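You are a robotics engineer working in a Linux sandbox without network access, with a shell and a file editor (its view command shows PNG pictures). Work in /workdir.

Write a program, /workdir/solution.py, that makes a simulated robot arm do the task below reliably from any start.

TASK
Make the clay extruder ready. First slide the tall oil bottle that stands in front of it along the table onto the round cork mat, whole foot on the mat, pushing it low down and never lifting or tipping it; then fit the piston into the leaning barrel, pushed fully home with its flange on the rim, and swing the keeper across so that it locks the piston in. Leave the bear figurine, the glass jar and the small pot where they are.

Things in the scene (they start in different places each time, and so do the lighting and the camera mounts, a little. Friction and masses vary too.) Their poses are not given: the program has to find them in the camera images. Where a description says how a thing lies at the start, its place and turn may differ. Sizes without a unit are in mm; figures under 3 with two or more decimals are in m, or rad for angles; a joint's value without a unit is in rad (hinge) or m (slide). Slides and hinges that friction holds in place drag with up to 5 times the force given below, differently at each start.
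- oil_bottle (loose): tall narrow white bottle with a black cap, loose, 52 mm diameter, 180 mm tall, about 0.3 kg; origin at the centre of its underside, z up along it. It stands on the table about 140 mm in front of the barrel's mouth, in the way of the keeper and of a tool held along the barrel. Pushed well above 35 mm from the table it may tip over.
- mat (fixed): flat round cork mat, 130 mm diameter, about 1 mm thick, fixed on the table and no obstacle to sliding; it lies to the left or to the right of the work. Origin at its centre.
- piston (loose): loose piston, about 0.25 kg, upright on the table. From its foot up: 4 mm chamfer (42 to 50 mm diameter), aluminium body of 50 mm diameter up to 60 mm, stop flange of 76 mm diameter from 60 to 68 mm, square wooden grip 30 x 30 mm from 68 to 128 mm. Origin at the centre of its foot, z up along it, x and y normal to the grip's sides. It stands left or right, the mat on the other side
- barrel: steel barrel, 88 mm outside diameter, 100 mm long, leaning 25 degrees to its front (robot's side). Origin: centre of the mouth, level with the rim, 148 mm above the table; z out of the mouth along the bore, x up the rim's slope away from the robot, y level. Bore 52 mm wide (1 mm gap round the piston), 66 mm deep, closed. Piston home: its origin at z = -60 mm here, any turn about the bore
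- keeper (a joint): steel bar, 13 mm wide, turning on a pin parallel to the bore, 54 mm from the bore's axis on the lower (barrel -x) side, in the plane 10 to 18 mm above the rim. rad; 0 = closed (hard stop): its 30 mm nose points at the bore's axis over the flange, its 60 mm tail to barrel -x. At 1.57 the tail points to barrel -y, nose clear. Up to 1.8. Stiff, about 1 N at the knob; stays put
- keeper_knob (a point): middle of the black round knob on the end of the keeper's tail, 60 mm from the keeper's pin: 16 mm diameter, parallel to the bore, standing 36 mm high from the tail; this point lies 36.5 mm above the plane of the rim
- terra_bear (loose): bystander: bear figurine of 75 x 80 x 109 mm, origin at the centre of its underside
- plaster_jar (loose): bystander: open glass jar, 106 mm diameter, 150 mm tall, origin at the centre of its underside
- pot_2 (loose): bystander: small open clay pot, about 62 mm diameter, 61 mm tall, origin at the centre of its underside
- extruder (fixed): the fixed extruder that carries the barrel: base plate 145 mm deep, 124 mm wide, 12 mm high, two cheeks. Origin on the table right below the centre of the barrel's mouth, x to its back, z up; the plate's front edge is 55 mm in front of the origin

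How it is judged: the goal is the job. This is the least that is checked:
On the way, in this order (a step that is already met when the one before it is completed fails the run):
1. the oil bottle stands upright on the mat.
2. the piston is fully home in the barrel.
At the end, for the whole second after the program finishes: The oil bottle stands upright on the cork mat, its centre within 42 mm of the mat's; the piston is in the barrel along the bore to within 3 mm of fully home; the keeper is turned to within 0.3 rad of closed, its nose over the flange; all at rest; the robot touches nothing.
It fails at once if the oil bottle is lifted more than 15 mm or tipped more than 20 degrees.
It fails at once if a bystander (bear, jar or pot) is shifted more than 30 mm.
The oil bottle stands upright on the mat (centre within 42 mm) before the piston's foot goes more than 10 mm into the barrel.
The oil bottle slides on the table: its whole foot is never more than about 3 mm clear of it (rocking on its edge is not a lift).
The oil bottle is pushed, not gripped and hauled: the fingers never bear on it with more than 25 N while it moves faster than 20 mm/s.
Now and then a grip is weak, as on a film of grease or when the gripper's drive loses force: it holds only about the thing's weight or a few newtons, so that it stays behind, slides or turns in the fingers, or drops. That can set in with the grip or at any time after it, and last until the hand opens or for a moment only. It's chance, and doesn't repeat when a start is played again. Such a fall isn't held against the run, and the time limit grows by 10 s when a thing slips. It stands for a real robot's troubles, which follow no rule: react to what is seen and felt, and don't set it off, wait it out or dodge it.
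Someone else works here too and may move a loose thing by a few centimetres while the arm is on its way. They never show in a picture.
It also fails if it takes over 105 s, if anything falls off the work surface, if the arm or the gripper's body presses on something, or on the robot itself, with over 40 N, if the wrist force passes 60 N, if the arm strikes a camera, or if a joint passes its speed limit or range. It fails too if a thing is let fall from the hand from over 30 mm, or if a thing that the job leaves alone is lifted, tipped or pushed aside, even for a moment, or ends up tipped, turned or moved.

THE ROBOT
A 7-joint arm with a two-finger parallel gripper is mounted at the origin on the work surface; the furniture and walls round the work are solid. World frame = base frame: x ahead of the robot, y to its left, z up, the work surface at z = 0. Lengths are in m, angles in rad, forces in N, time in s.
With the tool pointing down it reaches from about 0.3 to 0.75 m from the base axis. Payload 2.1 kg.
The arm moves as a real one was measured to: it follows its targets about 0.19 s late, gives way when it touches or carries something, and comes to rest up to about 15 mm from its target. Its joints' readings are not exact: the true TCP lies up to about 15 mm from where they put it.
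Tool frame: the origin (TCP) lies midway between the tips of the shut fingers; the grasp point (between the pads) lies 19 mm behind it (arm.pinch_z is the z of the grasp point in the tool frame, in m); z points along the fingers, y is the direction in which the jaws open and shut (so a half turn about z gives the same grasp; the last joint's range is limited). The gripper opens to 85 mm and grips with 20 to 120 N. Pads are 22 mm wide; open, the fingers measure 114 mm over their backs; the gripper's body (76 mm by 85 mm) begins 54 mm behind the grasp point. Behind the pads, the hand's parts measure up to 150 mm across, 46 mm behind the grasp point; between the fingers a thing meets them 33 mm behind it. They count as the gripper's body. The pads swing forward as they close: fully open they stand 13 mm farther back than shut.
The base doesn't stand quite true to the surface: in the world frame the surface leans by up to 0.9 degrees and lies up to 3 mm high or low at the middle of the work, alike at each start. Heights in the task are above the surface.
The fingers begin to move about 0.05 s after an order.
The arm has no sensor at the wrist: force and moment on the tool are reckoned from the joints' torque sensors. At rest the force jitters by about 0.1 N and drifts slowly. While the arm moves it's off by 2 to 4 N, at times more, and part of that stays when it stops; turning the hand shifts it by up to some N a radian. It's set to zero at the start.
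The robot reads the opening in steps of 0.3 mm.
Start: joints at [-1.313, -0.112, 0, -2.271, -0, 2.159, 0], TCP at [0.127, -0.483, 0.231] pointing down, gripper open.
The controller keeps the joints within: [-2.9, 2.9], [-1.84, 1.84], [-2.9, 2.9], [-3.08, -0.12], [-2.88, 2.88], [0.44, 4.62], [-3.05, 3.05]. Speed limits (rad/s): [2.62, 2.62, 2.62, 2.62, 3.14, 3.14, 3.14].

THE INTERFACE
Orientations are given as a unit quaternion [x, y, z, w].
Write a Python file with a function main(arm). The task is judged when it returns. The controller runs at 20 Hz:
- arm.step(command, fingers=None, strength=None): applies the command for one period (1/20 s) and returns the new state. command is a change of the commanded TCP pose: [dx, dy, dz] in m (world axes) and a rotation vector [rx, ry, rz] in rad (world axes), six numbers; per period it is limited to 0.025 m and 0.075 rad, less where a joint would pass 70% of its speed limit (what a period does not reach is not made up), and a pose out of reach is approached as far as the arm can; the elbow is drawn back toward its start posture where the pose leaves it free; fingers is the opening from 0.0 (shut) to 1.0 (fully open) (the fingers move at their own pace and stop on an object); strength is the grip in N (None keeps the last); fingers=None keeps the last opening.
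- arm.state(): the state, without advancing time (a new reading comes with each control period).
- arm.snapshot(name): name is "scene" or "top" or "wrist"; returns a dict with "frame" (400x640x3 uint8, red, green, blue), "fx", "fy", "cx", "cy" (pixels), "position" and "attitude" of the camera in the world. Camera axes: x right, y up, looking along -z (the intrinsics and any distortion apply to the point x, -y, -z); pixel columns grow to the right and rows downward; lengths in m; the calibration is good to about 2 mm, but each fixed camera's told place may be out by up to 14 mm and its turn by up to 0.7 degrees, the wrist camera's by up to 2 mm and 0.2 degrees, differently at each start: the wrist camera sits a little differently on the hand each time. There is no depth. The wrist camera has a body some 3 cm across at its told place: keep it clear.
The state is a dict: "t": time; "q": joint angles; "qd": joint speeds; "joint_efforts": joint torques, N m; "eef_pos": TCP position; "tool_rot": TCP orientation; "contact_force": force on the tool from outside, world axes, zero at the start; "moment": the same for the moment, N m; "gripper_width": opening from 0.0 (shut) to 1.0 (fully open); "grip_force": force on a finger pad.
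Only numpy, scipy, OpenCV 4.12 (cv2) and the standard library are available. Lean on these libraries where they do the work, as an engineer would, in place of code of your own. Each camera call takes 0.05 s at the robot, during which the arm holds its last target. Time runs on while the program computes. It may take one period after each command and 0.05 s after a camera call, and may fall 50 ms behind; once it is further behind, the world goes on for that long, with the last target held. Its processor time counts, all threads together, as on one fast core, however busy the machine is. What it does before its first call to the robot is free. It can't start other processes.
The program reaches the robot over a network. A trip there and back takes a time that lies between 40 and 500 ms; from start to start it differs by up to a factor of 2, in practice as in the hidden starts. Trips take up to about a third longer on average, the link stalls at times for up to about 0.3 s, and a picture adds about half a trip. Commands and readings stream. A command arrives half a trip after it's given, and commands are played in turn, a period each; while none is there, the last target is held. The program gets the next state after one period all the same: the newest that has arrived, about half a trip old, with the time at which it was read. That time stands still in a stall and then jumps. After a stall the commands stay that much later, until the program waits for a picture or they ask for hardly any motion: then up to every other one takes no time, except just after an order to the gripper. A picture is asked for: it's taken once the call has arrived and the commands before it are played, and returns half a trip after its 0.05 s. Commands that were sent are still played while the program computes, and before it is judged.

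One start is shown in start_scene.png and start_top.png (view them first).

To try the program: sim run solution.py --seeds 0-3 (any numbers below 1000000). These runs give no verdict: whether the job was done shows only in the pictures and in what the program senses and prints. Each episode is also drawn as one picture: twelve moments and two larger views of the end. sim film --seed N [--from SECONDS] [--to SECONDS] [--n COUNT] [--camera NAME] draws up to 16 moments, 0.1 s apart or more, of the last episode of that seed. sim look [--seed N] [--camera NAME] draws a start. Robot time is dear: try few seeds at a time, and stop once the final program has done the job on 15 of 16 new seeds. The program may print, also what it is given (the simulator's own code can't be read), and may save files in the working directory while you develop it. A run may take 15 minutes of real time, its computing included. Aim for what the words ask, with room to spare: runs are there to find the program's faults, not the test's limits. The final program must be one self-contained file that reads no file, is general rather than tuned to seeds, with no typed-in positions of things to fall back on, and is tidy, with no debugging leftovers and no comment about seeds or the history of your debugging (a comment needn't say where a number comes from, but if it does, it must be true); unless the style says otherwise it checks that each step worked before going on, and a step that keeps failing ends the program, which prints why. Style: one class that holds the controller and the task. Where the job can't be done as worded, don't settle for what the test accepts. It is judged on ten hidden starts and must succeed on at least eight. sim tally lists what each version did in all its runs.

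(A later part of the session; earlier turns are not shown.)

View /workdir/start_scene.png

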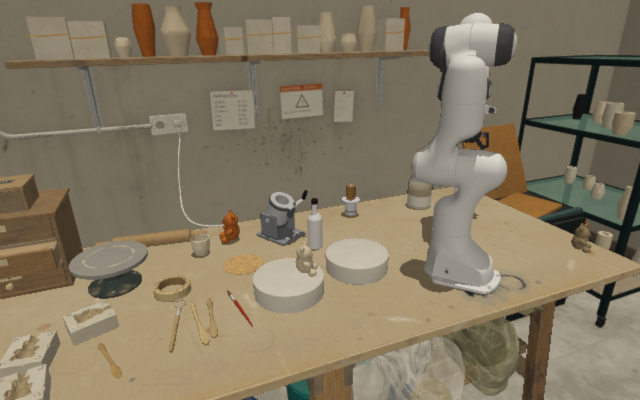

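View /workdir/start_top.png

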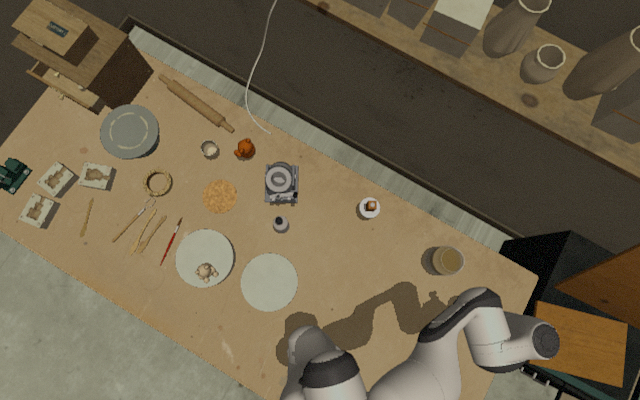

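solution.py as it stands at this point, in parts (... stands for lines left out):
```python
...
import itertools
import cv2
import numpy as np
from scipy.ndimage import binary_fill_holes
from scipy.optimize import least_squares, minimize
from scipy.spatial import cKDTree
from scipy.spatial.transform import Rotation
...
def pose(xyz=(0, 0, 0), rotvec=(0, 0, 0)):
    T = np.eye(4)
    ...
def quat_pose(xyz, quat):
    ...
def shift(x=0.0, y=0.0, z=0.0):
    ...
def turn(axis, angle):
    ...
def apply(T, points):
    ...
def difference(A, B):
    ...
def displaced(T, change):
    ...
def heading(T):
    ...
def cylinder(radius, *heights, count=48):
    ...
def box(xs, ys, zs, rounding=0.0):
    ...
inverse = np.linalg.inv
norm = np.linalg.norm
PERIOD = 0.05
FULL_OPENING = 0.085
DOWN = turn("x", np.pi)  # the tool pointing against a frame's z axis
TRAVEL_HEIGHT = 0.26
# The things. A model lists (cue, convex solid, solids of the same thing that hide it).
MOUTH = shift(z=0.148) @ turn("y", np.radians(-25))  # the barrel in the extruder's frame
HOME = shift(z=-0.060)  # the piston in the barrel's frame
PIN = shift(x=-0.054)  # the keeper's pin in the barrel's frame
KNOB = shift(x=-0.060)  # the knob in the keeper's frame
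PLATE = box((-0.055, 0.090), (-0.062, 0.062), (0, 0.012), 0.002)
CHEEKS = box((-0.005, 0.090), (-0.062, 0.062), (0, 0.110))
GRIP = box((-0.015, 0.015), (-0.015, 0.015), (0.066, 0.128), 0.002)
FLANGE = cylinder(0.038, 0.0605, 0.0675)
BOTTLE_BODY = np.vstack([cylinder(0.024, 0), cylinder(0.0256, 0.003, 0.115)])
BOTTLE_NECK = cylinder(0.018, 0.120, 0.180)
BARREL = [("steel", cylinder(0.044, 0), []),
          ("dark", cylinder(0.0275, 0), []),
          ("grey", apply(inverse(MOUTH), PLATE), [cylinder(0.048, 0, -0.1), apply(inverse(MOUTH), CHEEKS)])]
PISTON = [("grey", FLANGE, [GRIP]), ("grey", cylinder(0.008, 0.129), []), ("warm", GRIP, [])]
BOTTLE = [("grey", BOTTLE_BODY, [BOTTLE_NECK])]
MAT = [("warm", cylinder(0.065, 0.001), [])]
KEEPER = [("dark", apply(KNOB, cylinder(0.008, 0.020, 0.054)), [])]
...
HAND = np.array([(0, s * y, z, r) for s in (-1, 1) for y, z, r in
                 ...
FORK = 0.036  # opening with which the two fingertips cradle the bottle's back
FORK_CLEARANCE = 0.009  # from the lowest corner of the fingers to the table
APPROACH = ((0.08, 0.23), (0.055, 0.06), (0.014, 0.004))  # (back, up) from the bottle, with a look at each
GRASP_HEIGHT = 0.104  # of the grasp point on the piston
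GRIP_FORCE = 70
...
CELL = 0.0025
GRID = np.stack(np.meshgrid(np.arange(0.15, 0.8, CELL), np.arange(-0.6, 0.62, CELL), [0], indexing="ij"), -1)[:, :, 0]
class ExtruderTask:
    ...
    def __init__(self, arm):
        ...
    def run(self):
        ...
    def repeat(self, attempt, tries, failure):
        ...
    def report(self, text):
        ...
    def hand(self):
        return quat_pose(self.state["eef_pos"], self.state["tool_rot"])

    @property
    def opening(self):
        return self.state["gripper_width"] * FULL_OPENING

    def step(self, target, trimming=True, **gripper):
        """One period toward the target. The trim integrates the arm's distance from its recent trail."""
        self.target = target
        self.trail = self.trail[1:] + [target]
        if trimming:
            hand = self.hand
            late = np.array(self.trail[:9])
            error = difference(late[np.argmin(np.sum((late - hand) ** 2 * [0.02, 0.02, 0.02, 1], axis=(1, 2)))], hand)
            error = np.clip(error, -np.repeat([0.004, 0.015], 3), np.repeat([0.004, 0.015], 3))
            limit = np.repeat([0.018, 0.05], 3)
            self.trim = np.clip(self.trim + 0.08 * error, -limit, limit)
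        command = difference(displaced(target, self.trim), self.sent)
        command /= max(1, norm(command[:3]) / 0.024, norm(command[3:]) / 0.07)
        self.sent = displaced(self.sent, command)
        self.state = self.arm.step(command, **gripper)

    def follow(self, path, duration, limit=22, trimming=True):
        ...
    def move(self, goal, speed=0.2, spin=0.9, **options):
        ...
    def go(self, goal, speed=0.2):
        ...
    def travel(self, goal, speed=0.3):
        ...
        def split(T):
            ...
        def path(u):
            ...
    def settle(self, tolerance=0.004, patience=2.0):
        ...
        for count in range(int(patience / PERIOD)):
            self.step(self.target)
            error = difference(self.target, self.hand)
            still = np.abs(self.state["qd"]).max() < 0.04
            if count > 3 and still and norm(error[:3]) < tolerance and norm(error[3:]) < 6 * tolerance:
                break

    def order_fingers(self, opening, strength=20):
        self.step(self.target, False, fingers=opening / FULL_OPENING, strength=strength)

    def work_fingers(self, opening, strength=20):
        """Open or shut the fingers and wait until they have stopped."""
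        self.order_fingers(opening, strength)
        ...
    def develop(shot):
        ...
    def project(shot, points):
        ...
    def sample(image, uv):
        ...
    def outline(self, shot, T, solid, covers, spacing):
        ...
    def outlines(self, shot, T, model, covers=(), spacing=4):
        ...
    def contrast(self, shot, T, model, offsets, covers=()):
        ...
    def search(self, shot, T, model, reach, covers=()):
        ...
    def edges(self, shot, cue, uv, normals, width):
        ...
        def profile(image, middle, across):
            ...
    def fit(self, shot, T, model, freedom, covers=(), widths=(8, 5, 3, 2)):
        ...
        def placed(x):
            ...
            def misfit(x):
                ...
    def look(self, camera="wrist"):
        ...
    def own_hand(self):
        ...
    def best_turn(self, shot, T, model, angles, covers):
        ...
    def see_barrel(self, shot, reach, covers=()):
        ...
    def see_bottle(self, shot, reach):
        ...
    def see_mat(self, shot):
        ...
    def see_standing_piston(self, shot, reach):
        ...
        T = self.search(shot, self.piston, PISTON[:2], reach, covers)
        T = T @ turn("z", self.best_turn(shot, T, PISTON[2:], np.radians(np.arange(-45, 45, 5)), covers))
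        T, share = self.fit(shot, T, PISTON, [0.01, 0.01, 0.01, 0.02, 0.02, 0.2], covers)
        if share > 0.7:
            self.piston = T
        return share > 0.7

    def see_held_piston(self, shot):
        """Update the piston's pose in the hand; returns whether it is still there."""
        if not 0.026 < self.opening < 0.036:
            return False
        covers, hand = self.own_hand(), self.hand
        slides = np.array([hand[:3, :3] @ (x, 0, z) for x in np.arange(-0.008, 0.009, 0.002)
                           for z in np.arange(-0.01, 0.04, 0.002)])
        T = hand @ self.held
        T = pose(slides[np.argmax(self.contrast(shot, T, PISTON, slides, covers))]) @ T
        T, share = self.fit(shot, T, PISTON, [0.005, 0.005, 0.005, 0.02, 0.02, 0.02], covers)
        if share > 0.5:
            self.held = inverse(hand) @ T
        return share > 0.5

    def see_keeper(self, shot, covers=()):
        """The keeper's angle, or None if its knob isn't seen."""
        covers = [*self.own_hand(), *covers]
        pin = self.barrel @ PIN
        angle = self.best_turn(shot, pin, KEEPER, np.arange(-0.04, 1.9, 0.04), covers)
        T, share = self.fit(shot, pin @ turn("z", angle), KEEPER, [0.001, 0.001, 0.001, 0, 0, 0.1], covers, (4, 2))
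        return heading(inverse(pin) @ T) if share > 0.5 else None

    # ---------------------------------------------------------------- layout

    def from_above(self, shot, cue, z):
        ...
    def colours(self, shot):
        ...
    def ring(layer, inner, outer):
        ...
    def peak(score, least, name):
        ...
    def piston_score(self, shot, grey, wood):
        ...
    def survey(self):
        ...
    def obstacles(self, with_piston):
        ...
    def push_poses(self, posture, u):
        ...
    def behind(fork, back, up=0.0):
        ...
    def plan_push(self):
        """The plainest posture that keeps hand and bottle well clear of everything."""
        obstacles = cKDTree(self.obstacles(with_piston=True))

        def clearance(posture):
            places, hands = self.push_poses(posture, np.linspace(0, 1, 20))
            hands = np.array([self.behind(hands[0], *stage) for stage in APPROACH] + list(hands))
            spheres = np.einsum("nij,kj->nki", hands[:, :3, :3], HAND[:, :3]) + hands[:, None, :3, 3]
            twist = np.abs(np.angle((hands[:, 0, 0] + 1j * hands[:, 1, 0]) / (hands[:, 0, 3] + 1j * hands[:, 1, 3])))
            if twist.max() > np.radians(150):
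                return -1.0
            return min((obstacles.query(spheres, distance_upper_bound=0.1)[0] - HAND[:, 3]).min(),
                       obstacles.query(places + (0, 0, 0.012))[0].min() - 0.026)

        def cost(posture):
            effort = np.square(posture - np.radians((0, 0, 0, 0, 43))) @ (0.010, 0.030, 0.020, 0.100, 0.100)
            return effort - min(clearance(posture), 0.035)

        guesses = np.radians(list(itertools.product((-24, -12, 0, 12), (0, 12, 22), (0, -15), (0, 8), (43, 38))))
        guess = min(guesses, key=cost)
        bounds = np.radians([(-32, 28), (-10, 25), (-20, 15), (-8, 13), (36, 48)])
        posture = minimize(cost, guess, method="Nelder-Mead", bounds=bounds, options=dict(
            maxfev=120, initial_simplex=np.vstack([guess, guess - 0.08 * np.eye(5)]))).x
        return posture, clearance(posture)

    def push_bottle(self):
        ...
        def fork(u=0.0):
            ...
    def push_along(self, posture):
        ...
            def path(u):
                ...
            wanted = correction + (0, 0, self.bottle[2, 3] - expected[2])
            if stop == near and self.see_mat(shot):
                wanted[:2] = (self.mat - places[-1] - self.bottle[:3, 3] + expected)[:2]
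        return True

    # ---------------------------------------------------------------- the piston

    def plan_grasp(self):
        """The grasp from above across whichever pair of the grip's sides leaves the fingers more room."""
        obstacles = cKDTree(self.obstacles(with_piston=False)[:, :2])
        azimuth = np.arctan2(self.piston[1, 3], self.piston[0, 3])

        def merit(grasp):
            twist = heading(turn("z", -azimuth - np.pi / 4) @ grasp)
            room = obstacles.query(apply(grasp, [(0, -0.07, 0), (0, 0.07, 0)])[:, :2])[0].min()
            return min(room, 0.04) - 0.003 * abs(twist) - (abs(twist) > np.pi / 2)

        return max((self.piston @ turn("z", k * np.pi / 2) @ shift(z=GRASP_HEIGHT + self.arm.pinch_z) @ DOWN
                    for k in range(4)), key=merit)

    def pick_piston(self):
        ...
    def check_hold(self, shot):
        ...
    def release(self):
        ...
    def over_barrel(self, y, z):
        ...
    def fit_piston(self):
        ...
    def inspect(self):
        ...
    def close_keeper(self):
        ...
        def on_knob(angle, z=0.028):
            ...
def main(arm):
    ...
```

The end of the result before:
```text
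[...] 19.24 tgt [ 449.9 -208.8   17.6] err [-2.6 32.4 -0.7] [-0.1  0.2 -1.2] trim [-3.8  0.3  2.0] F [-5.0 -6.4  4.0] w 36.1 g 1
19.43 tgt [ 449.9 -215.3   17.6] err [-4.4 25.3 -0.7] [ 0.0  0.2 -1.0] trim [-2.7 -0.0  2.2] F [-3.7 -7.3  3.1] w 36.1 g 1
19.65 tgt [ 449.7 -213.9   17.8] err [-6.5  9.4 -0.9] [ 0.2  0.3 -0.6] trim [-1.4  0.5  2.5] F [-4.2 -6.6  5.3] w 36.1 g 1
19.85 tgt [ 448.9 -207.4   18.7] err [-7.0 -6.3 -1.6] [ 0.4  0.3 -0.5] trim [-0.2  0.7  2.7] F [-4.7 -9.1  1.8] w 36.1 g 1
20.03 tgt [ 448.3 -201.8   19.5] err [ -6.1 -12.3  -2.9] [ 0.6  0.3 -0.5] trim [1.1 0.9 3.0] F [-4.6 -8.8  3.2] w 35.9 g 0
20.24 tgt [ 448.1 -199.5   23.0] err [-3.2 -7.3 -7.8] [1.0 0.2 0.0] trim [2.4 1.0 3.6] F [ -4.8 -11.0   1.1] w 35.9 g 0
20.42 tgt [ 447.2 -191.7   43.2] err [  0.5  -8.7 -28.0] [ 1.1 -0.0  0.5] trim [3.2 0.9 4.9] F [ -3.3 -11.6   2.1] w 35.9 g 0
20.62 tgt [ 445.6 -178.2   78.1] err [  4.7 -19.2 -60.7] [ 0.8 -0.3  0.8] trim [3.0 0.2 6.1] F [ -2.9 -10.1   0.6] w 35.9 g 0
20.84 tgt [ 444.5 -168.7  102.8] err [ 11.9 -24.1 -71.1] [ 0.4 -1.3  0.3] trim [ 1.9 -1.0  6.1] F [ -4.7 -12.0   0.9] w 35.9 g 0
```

```bash
cd /workdir; cat > t_cal.py <<'E'
from solution import *
import pickle,sys,glob
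np.set_printoptions(precision=2,suppress=True,linewidth=170)
d=pickle.load(open(f'data/r_4597.pkl','rb'));v=ExtruderTask.__new__(ExtruderTask)
def resid(s,T,m,cov):
    out=[]
    for cue,p,n in v.outlines(s,T,m,cov):
        uv=v.project(s,apply(T,p));e,ok=v.edges(s,cue,uv,n,2);r=((e-uv)*n).sum(1)
        out.append((cue,p[ok],r[ok]*norm(apply(T,p[ok])-s['position'],axis=1)/s['fx']*1e3))
    return out
F={}
for f in d['fits']: F.setdefault(f[0],[]).append(f)
for i in (7,8,9,10,11,12):
    s=v.develop(d['shots'][i]);v.state=s['state'];cov=v.own_hand()
    m=[('grey',FLANGE,[GRIP]+[apply(inverse(F[i][0][6]),c) for c in cov[1:]]),*PISTON[1:]]
    T,sh=v.fit(s,F[i][0][6],m,[.01,.01,.01,.05,.05,.05])
    h=inverse(v.hand)@T if i>8 else inverse(quat_pose(*[d['shots'][9]['state'][k] for k in ('eef_pos','tool_rot')]))@T
    print(i,h[:3,3]*1e3,np.degrees(h[:2,2]),np.degrees(T[:2,2]),sh,[(c,len(r),np.median(r).round(2),r.std().round(2)) for c,p,r in resid(s,T,m,[])])
for i in (1,2,3,4,5,6):
    s=v.develop(d['shots'][i]);v.state=s['state'];cov=v.own_hand();T0=[f for f in F[i] if f[2][0][0]=='grey'][0][6]
    m=[('grey',np.vstack([cylinder(0.024, 0), cylinder(0.0256, 0.003, 0.1)]),[cylinder(.03,.1,.18)])]
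    m=[('grey',np.vstack([cylinder(0.024, 0), cylinder(0.0256, 0.003, 0.13)]),[cylinder(.03,.135,.18)])] if 0 else BOTTLE
    T,sh=v.fit(s,T0,m,[.01,.01,.01,.03,.03,0],cov)
    c,p,r=resid(s,T,m,cov)[0]
    print(i,T[:3,3]*1e3,np.degrees(T[:2,2]),sh,np.array([np.median(r[(p[:,2]>=a)&(p[:,2]<b)]) for a,b in zip([0,.001,.004,.03,.06,.09,.1,.11,.1149],[.001,.004,.03,.06,.09,.1,.11,.1149,1])]))
z=lambda s,x,y,w,h,k:cv2.resize(s['frame'][y:y+h,x:x+w],None,fx=k,fy=k,interpolation=cv2.INTER_CUBIC)
S=d['shots'];cv2.imwrite('a.png',np.hstack([z(S[4],160,0,240,300,3),z(S[2],210,0,240,300,3),z(S[10],200,100,240,300,3)])[...,::-1])
E
python3 t_cal.py 2>/dev/null
```

View /workdir/a.png

```text
7 [ -1.22   3.74 106.08] [-0.04 -0.24] [-2.54 -0.29] 0.9928571428571429 [('grey', 72, np.float64(0.05), np.float64(0.18)), ('grey', 19, np.float64(0.03), np.float64(0.12)), ('warm', 49, np.float64(-0.21), np.float64(0.23))]
8 [  0.67   0.23 105.26] [-0.1  -0.14] [-2.43 -0.34] 0.9766081871345029 [('grey', 75, np.float64(0.03), np.float64(0.14)), ('grey', 25, np.float64(0.12), np.float64(0.23)), ('warm', 71, np.float64(-0.11), np.float64(0.31))]
9 [ 1.   -2.   85.12] [-0.56  0.13] [-2.1  -0.75] 0.8616071428571429 [('grey', 73, np.float64(-0.03), np.float64(0.17)), ('grey', 38, np.float64(0.08), np.float64(0.24)), ('warm', 113, np.float64(-0.03), np.float64(0.46))]
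10 [ 1.46 -2.46 83.44] [-0.72  0.24] [-26.1    1.28] 0.820627802690583 [('grey', 71, np.float64(-0.04), np.float64(0.2)), ('grey', 38, np.float64(0.04), np.float64(0.23)), ('warm', 106, np.float64(-0.02), np.float64(0.53))]
11 [ 2.78 -2.12 84.14] [-1.44  0.09] [-26.63   1.24] 0.7149321266968326 [('grey', 31, np.float64(0.0), np.float64(0.32)), ('grey', 38, np.float64(0.04), np.float64(0.22)), ('warm', 108, np.float64(-0.02), np.float64(0.31))]
12 [ 3.04 -2.16 84.2 ] [-1.49  0.16] [-26.88   0.94] 0.6923076923076923 [('grey', 25, np.float64(-0.09), np.float64(0.3)), ('grey', 38, np.float64(0.05), np.float64(0.17)), ('warm', 107, np.float64(-0.03), np.float64(0.34))]
1 [466.52   5.31   3.85] [-1.02  1.45] 0.9166666666666666 [  nan  0.06  0.48  0.61  0.16 -0.04 -0.2  -0.1  -0.22]
2 [464.42   8.17   3.37] [-1.05  1.5 ] 0.9320388349514563 [  nan -0.08  0.51  0.33  0.08 -0.07 -0.12 -0.26 -0.5 ]
3 [462.87  10.9    8.08] [-1.17 -0.69] 0.9324324324324325 [  nan -0.03  0.02 -0.   -0.   -0.   -0.02 -0.9    nan]
4 [451.18 -68.54  -0.27] [-0.98 -0.58] 0.7313432835820896 [  nan -1.62  0.02  0.05  0.04  0.02  0.02 -0.01 -0.22]
5 [ 449.93 -152.92   -1.07] [-0.87 -0.33] 0.7622377622377622 [  nan -0.95 -0.03  0.06  0.03  0.   -0.01 -0.   -0.2 ]
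6 [ 444.29 -239.66    1.52] [-1.22  1.63] 0.9882352941176471 [  nan -0.06  0.5   0.3   0.09 -0.06 -0.12 -0.23 -0.3 ]
```

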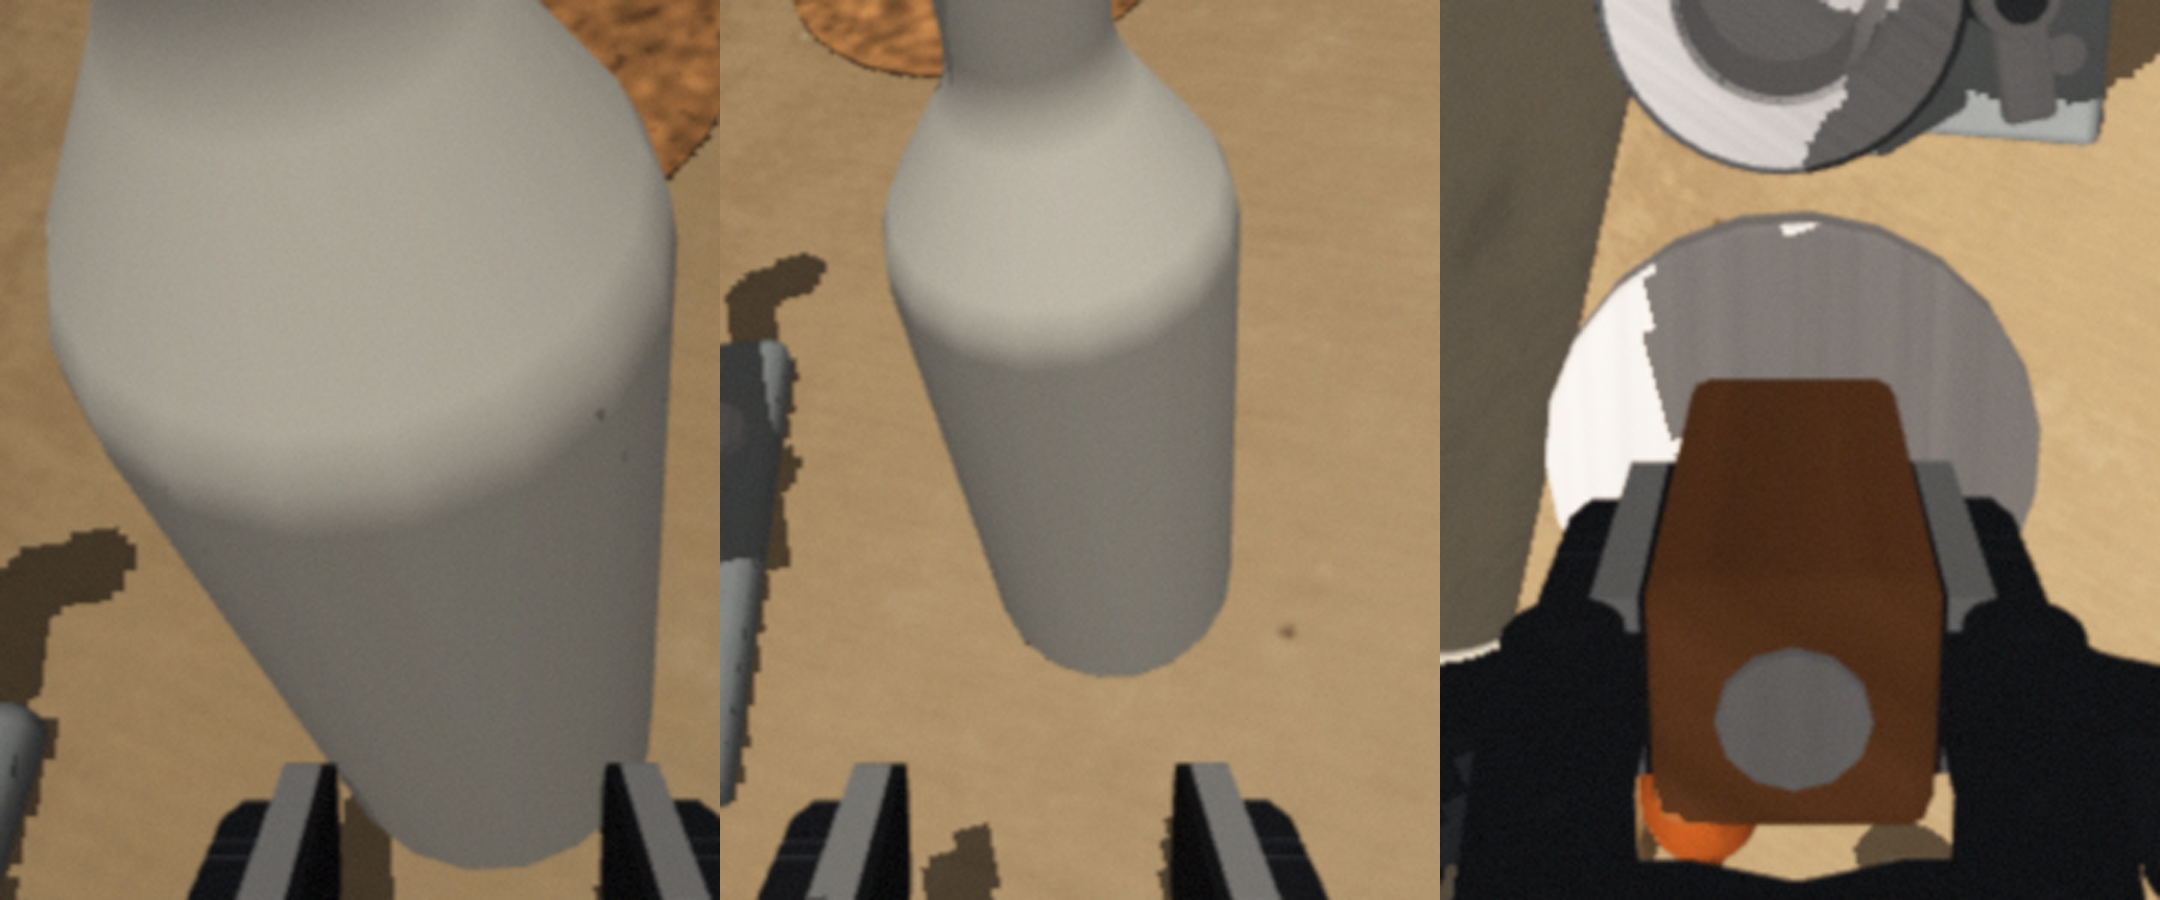

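```bash
cd /workdir; cat > t_cal2.py <<'E'
from solution import *
import pickle,sys,glob
np.set_printoptions(precision=2,suppress=True,linewidth=170)
d=pickle.load(open(f'data/r_4597.pkl','rb'));v=ExtruderTask.__new__(ExtruderTask)
F={}
for f in d['fits']: F.setdefault(f[0],[]).append(f)
def resid(s,T,m,cov):
    out=[]
    for cue,p,n in v.outlines(s,T,m,cov):
        uv=v.project(s,apply(T,p));e,ok=v.edges(s,cue,uv,n,3);out.append(((e-uv)*n).sum(1)[ok])
    return np.concatenate(out)
S=[v.develop(s) for s in d['shots']]
def bot(x,show=False):
    r0,H,H2=x*1e-3;m=[('grey',np.vstack([cylinder(r0,0),cylinder(.0257,.003,H),cylinder(.011,H2)]),[cylinder(.015,H2-.003,.18)])];c=0
    for i in range(1,7):
        s=S[i];v.state=s['state'];cov=v.own_hand();T0=[f for f in F[i] if f[2][0][0]=='grey'][0][6]
        T,sh=v.fit(s,T0,m,[.01,.01,.01,.03,.03,0],cov,(8,4,2));r=resid(s,T,m,cov);c+=np.mean(np.log1p(r**2/.25))
        if show: print(i,T[:3,3]*1e3,np.degrees(T[:2,2]),'%.2f'%sh,np.median(abs(r)))
    return c
r=minimize(bot,[24,110,135],method='Nelder-Mead',options=dict(maxfev=60,initial_simplex=[[24,110,135],[25.5,110,135],[24,106,135],[24,110,130]]));print(r.x,r.fun);bot(r.x,True)
def pis(x,show=False):
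    z0,rd,sr,sz,fr=x*1e-3;G=box((-.015,.015),(-.015,.015),(z0,.128),rd);c=0
    for i in range(7,13 if show else 11):
        s=S[i];v.state=s['state'];cov=v.own_hand()
        m=[('grey',cylinder(fr,.0605,.0675),[G]+[apply(inverse(F[i][0][6]),c) for c in cov[1:]]),('grey',cylinder(sr,sz),[]),('warm',G,[])]
        T,sh=v.fit(s,F[i][0][6],m,[.01,.01,.01,.05,.05,.05],widths=(8,4,2));r=resid(s,T,m,[]);c+=np.mean(np.log1p(r**2/.25))
        h=inverse(v.hand)@T
        if show: print(i,T[:3,3]*1e3,h[:3,3]*1e3,np.degrees(h[:2,2]),np.degrees(T[:2,2]),'%.2f'%sh,np.median(abs(r)))
    return c
x0=np.array([67,2.5,8,129,37.8]);r=minimize(pis,x0,method='Nelder-Mead',options=dict(maxfev=120,initial_simplex=np.vstack([x0,x0+np.diag([1,.7,-.2,-.5,.2])])));print(r.x,r.fun);pis(r.x,True)
E
python3 t_cal2.py
```

```text
[ 22.81 107.67 131.66] 2.6477942581389873
1 [466.96   7.07   9.65] [-1.52 -0.13] 0.98 0.1169008753725998
2 [464.58  10.94   9.63] [-1.28 -0.82] 0.96 0.10858566918347225
3 [462.87  10.69   7.87] [-1.17 -0.78] 0.97 0.08070462234455075
4 [451.09 -68.66   7.58] [-0.97 -0.73] 0.78 0.14477391452699892
5 [ 449.91 -153.29    5.46] [-0.87 -0.28] 0.79 0.1820271824872913
6 [ 443.88 -237.42    7.93] [-0.94 -0.25] 1.00 0.09015257932531531
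[ 67.96   3.04   8.02 129.06  37.72] 1.3777089960912274
7 [553.84 341.67  12.54] [ -6.92  -1.66 216.07] [-2.44 -1.71] [-2.54 -0.31] 1.00 0.12459290971812462
8 [550.33 342.8   12.76] [  5.18  -3.41 147.54] [-0.63  0.56] [-2.44 -0.35] 1.00 0.14105744959337552
9 [547.23 343.01  32.55] [ 0.72 -2.01 83.63] [-0.83  0.14] [-2.05 -1.02] 0.99 0.2468806590578756
10 [574.65  34.61 219.23] [ 1.07 -2.42 81.97] [-0.95  0.23] [-26.15   1.05] 0.91 0.23421561894573137
11 [584.85 -29.35 180.4 ] [ 0.58 -2.45 82.72] [-0.86  0.26] [-26.39   1.78] 0.76 0.2706671573056242
12 [582.13 -28.81 181.23] [ 0.77 -2.48 83.09] [-0.82  0.31] [-26.63   1.58] 0.72 0.28197879254673713
```

```bash
cd /workdir; python3 - <<'E'
s=open('solution.py').read()
def rep(a,b):
    global s
    assert a in s,a
    s=s.replace(a,b)
rep("(0.066, 0.128), 0.002)","(0.068, 0.128), 0.003)")
rep("cylinder(0.038, 0.0605, 0.0675)","cylinder(0.0378, 0.0605, 0.0675)")
rep("np.vstack([cylinder(0.024, 0), cylinder(0.0256, 0.003, 0.115)])","np.vstack([cylinder(0.023, 0), cylinder(0.0257, 0.003, 0.108), cylinder(0.011, 0.132)])")
rep("cylinder(0.018, 0.120, 0.180)","cylinder(0.015, 0.129, 0.180)")
a=s.index("    def see_held_piston");b=s.index("    def see_keeper")
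s=s[:a]+'''    def see_held_piston(self, shot):
        """Update the piston's pose in the hand; returns whether it is still there."""
        if not self.holding:
            return False
        hand, model = self.hand, PISTON
        T = hand @ self.held
        pivot = hand @ shift(z=self.arm.pinch_z)
        slides = np.array([hand[:3, :3] @ (x, 0, z) for x in np.arange(-0.006, 0.007, 0.002)
                           for z in np.arange(-0.008, 0.036, 0.002)])
        turned = [pivot @ turn("y", angle) @ inverse(pivot) @ T for angle in np.radians(np.arange(-18, 19, 3))]
        scores = np.array([self.contrast(shot, guess, model, slides) for guess in turned])
        i, j = np.unravel_index(np.argmax(scores), scores.shape)
        T = pose(slides[j]) @ turned[i]
        model = [("grey", FLANGE, [GRIP, *(apply(inverse(T), s) for s in self.own_hand())]), *PISTON[1:]]
        T, share = self.fit(shot, T, model, [0.01, 0.01, 0.01, 0.05, 0.05, 0.05], widths=(8, 4, 2))
        if share > 0.5:
            self.held = inverse(hand) @ T
        return share > 0.5

'''.replace("hand, model = self.hand, PISTON","hand = self.hand").replace("guess, model, slides","guess, PISTON, slides")+s[b:]
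rep('''    def step(self, target''','''    @property
    def holding(self):
        """Whether the fingers are as far apart as the piston's grip is wide."""
        return 0.026 < self.opening < 0.036

    def step(self, target''')
a=s.index("    def plan_grasp");b=s.index("def main(")
s=s[:a]+'''    def grasps(self):
        """The four grasps from above on the standing piston."""
        return [self.piston @ turn("z", k * np.pi / 2) @ shift(z=GRASP_HEIGHT + self.arm.pinch_z) @ DOWN
                for k in range(4)]

    def plan_grasp(self):
        """The grasp that suits the wrist, across whichever pair of sides leaves the fingers more room."""
        obstacles = cKDTree(self.obstacles(with_piston=False)[:, :2])
        azimuth = np.arctan2(self.piston[1, 3], self.piston[0, 3])

        def merit(grasp):
            twist = abs(heading(turn("z", -azimuth - np.pi / 4) @ grasp))
            room = obstacles.query(apply(grasp, [(0, -0.07, 0), (0, 0.07, 0)])[:, :2])[0].min()
            return min(room, 0.04) - 0.003 * twist - (twist > np.pi / 2)

        return max(self.grasps(), key=merit)

    def find_piston(self):
        """Look down on the piston's last known place; if it isn't there, search the whole table."""
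        for lost in (False, True):
            if lost:
                self.travel(shift(0.2, -0.35, 0.3) @ turn("z", -1) @ DOWN)
                self.settle(0.02)
                shot = self.look("top")
                grey, _, wood = self.colours(shot)
                self.piston = pose(self.peak(self.piston_score(shot, grey, wood), 0.35, "standing piston"))
            azimuth = np.arctan2(self.piston[1, 3], self.piston[0, 3])
            self.travel(shift(*self.piston[:2, 3], 0.23) @ turn("z", azimuth + 0.6) @ DOWN)
            self.settle(0.01)
            if self.see_standing_piston(self.look(), 0.08):
                return True
        return False

    def pick_piston(self):
        """Grasp the standing piston and lift it a little; returns whether it came along."""
        self.order_fingers(0.06)
        if not self.see_standing_piston(self.look(), 0.04) if self.near_piston() else not self.find_piston():
            return False
        for _ in range(3):
            before = self.piston
            self.go(self.plan_grasp() @ shift(z=-0.062))
            self.settle()
            if not self.see_standing_piston(self.look(), 0.06):
                return False
            if norm(difference(self.piston, before)[:3]) < 0.012:
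                break
            self.report("the piston has been moved")
        grasp = min(self.grasps(), key=lambda g: norm(difference(g, self.target)[3:]))
        if self.move(grasp, 0.07, limit=12):
            self.settle(0.0025, 1.5)
            self.work_fingers(0, GRIP_FORCE)
            self.held = gripped = inverse(self.hand) @ self.piston
            self.go(shift(z=0.03) @ grasp, 0.08)
            self.settle(0.01)
            if self.see_held_piston(self.look()):
                slip = difference(self.held, gripped)
                self.report(f"held {slip.round(4)} {self.held[:3,3].round(4)} {self.state['grip_force']:.1f}")
                if slip[2] < 0.006 and norm(slip[3:5]) < 0.08 and self.state["grip_force"] > GRIP_FORCE / 3:
                    return True
                self.move(self.piston @ inverse(self.held), 0.06, limit=10)
                self.settle(0.003, 0.8)
        self.report("the grasp did not hold")
        self.release()
        return False

    def near_piston(self):
        return norm(self.target[:2, 3] - self.piston[:2, 3]) < 0.03

    def release(self):
        self.work_fingers(0.055)
        self.go(self.target @ shift(z=-0.08))
        self.settle(0.01)

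    def over_barrel(self, z):
        """The hand's pose that puts the piston's foot at z on the bore's axis, jaws up and down the slope."""
        spin = np.pi / 2 - heading(inverse(self.held))
        return self.barrel @ shift(z=z) @ turn("z", spin) @ inverse(self.held)

    def foot(self):
        """Where the held piston's foot is in the barrel's frame."""
        return (inverse(self.barrel) @ self.hand @ self.held)[:3, 3]

    def see_piston_and_barrel(self, reach):
        shot = self.look()
        ok = self.see_held_piston(shot) and self.see_barrel(shot, reach, [apply(self.hand @ self.held, s) for s in (FLANGE, GRIP)])
        self.report(f"{ok} held {self.held[:3,3].round(4)} {self.held[:2,2].round(3)} foot {difference(inverse(self.barrel) @ self.hand @ self.held, np.eye(4)).round(4)} {self.state['grip_force']:.1f}")
        return ok

    def insert_piston(self):
        """Line the held piston up with the bore and push it in; returns whether it went in."""
        for _ in range(4):
            if self.see_piston_and_barrel(0.025):
                self.move(self.over_barrel(0.014), 0.04, limit=14)
                self.settle(0.002, 1.2)
                if self.see_piston_and_barrel(0.006):
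                    if norm(self.foot()[:2]) > 0.0025:
                        self.move(self.over_barrel(0.008), 0.02, limit=14)
                        self.settle(0.0015, 1.2)
                    if self.move(self.over_barrel(-0.012), 0.025, limit=18):
                        self.move(self.over_barrel(-0.082), 0.04, limit=16, trimming=False)
                        self.hold(0.5)
                    self.report(f"in {self.foot().round(4)}")
                    if self.holding and self.foot()[2] < -0.025:
                        return True
            if not self.holding:
                break
            self.report("the piston did not go in")
            self.go(self.target @ shift(z=(min(self.foot()[2] - 0.04, 0))), 0.08)
            self.go(self.over_barrel(0.05), 0.08)
            self.settle()
        return False

    def fit_piston(self):
        if not self.pick_piston():
            return False
        self.go(shift(z=0.17) @ self.target, 0.25)
        if self.holding:
            self.travel(self.over_barrel(0.055), 0.3)
            self.settle(0.006)
        if self.holding:
            self.insert_piston()
        self.piston = self.hand @ self.held
        self.move(self.hand, trimming=False)
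        self.release()
        return self.inspect()

    def inspect(self):
        """Look at the barrel and the keeper; returns whether the piston is home."""
        shot = self.look()
        home = HOME @ turn("z", heading(inverse(self.barrel) @ self.piston))
        ok = self.see_barrel(shot, 0.008, [apply(self.barrel @ home, s) for s in (FLANGE, GRIP)])
        T, share = self.fit(shot, self.barrel @ home, PISTON[1:], [0.0001, 0.0001, 0.02, 0, 0, 0.3],
                            widths=(12, 6, 3, 2))
        gap = (inverse(self.barrel @ HOME) @ T)[2, 3]
        self.keeper = self.see_keeper(shot, [apply(T, GRIP)])
        self.report(f"inspect {ok} {share:.2f} gap {gap*1000:.1f} keeper {self.keeper}")
        return share > 0.5 and gap < 0.004

    # ---------------------------------------------------------------- the keeper

    def close_keeper(self):
        """Take the knob loosely between the pads and lead it round the pin to the stop."""
        def on_knob(angle, z=0.028):
            return self.barrel @ PIN @ turn("z", angle) @ KNOB @ shift(z=z) @ DOWN

        start, end = self.keeper, -0.09
        self.order_fingers(0.04)
        self.go(on_knob(start, 0.085))
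        self.settle(0.005, 0.8)
        if self.move(on_knob(start), 0.07, limit=12):
            self.settle(0.004, 0.8)
            self.order_fingers(0.020)
            self.follow(lambda u: on_knob(start + u * (end - start)), (start - end) / 0.65, limit=20)
            self.hold(0.7)
            self.move(self.hand, trimming=False)
            self.work_fingers(0.05)
        self.go(self.target @ shift(z=-0.07))
        self.go(self.barrel @ shift(-0.06, 0, 0.11) @ DOWN)
        self.settle(0.01)
        return self.inspect() and self.keeper is not None and self.keeper < 0.12


'''+s[b:]
rep('''    def order_fingers''','''    def hold(self, seconds):
        for _ in range(round(seconds / PERIOD)):
            self.step(self.target, trimming=False)

    def order_fingers''')
open('solution.py','w').write(s)
E
python3 - <<'E'
import sys; sys.path.insert(0,'/workdir')
from solution import *
import pickle
np.set_printoptions(precision=2,suppress=True)
d=pickle.load(open('/workdir/data/r_4597.pkl','rb'))
for s in d['shots'][1:]: print((inverse(quat_pose(s['state']['eef_pos'],s['state']['tool_rot']))@quat_pose(s['position'],s['attitude']))[:3,3]*1e3)
E
cat solution.py dev_tail.py > dev.py; sim run dev.py --seeds 4,12,24,48
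```

```text
[ -74.75   -0.72 -142.11]
[ -74.56   -0.87 -142.71]
[ -73.89   -1.33 -142.78]
[ -74.15   -1.24 -142.75]
[ -74.22   -1.02 -142.96]
[ -73.88   -1.11 -142.21]
[ -74.21   -0.84 -141.63]
[ -74.23   -1.15 -142.53]
[ -74.05   -1.01 -141.58]
[ -74.06   -1.16 -143.08]
[ -74.37   -1.09 -142.52]
[ -74.03   -1.02 -142.18]
[ -74.17   -0.56 -142.92]
[ -75.11   -1.27 -141.57]
[ -75.05   -0.89 -142.6 ]
seed 4: ran (65.46 s, 0.87 s of it while the program computed)
  peaks (forces smoothed over 0.04 s; joint_speed as a share of its limit): {'wrist_N': 23.08, 'joint_speed': 0.43}
  printed:
      0.3 s  found the extruder at [ 0.578 -0.005], the bottle at [0.443 0.017], the mat at [0.545 0.372] and the piston at [ 0.463 -0.18 ]
      5.0 s  pushing the bottle, with 35 mm of room
     23.8 s  the bottle stands 2 mm from the middle of the mat
     36.6 s  held [ 0.0019 -0.0005  0.0004 -0.0051  0.0095 -0.0029] [ 0.0015 -0.0004  0.0858] 69.1
     41.1 s  True held [ 0.0029 -0.001   0.085 ] [-0.024 -0.004] foot [-0.007  -0.0006  0.0543  0.0025  0.0008 -0.0026] 69.2
     44.0 s  True held [ 0.0042 -0.0001  0.0842] [-0.026 -0.009] foot [ 0.0025 -0.0006  0.0163 -0.0041 -0.0045 -0.0044] 69.2
     49.1 s  in [ 0.0002  0.003  -0.0603]
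     52.7 s  inspect True 1.00 gap -1.9 keeper 1.5699262460122707
     64.0 s  inspect True 1.00 gap 0.4 keeper 0.02369748061917533
     64.0 s  done: bottle on the mat, piston home, keeper closed
    key 8502
seed 12: ran (71.03 s, 0.87 s of it while the program computed)
  peaks (forces smoothed over 0.04 s; joint_speed as a share of its limit): {'wrist_N': 18.56, 'joint_speed': 0.29}
  printed:
      0.2 s  found the extruder at [0.63  0.172], the bottle at [0.488 0.185], the mat at [ 0.473 -0.273] and the piston at [0.535 0.347]
      6.6 s  pushing the bottle, with 35 mm of room
     30.4 s  the bottle stands 8 mm from the middle of the mat
     44.0 s  held [ 0.001  -0.001   0.0002  0.0026  0.0096  0.0046] [-0.0002 -0.0015  0.0855] 69.2
     48.6 s  True held [ 0.0003 -0.0016  0.0845] [-0.014  0.002] foot [0.0013 0.0062 0.0578 0.0189 0.0009 0.0001] 69.1
     51.3 s  True held [ 0.0001 -0.0019  0.0841] [-0.014  0.003] foot [ 0.0016  0.0003  0.0151  0.006  -0.003  -0.0116] 69.2
     55.4 s  in [-0.0011  0.0017 -0.0597]
     58.8 s  inspect True 0.94 gap -2.7 keeper 1.6118231796003675
     69.6 s  inspect True 1.00 gap 1.1 keeper 0.0728557142538761
     69.6 s  done: bottle on the mat, piston home, keeper closed
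    key 5411
seed 24: ran (37.29 s, 0.68 s of it while the program computed)
  peaks (forces smoothed over 0.04 s; joint_speed as a share of its limit): {'wrist_N': 10.64, 'joint_speed': 0.28}; upsets: ['piston was moved 35 mm at 4.0 s']
  printed:
      0.2 s  found the extruder at [0.54  0.137], the bottle at [0.403 0.137], the mat at [ 0.455 -0.215] and the piston at [0.49  0.302]
      6.3 s  pushing the bottle, with 15 mm of room
     26.2 s  the bottle stands 8 mm from the middle of the mat
     35.9 s  stopped: the standing piston can't be found in the top picture
    key 3638
seed 48: ran (70.55 s, 0.92 s of it while the program computed)
  peaks (forces smoothed over 0.04 s; joint_speed as a share of its limit): {'wrist_N': 16.98, 'joint_speed': 0.3}; upsets: ['piston was moved 16 mm at 5.8 s']
  printed:
      0.2 s  found the extruder at [ 0.588 -0.035], the bottle at [ 0.448 -0.035], the mat at [0.558 0.347] and the piston at [ 0.475 -0.323]
      4.8 s  pushing the bottle, with 35 mm of room
     27.8 s  the bottle stands 6 mm from the middle of the mat
     40.9 s  held [ 0.0004 -0.0016 -0.0008  0.0015  0.0115  0.0013] [-0.0019 -0.0009  0.0848] 69.3
     46.0 s  True held [-0.0028 -0.0004  0.0847] [-0.006  0.002] foot [-1.2700e-02 -1.1000e-03  5.2500e-02  8.9000e-03  8.2000e-03  3.1376e+00] 69.2
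     49.1 s  True held [-0.0027 -0.0003  0.0836] [-0.008  0.003] foot [ 7.0000e-04 -7.0000e-04  1.5600e-02  5.6000e-03 -1.4100e-02  3.1389e+00] 69.2
     53.2 s  in [ 0.0006  0.0027 -0.0592]
     56.7 s  inspect True 1.00 gap -1.1 keeper 1.6834644972306003
     69.1 s  inspect True 1.00 gap -0.4 keeper -0.0019285593529572394
     69.1 s  done: bottle on the mat, piston home, keeper closed
    key 4283
seed 4 drawn, picture: /workdir/pics/film_13_4.png
seed 12 drawn, picture: /workdir/pics/film_13_12.png
seed 24 drawn, picture: /workdir/pics/film_13_24.png
seed 48 drawn, picture: /workdir/pics/film_13_48.png
4 run
```

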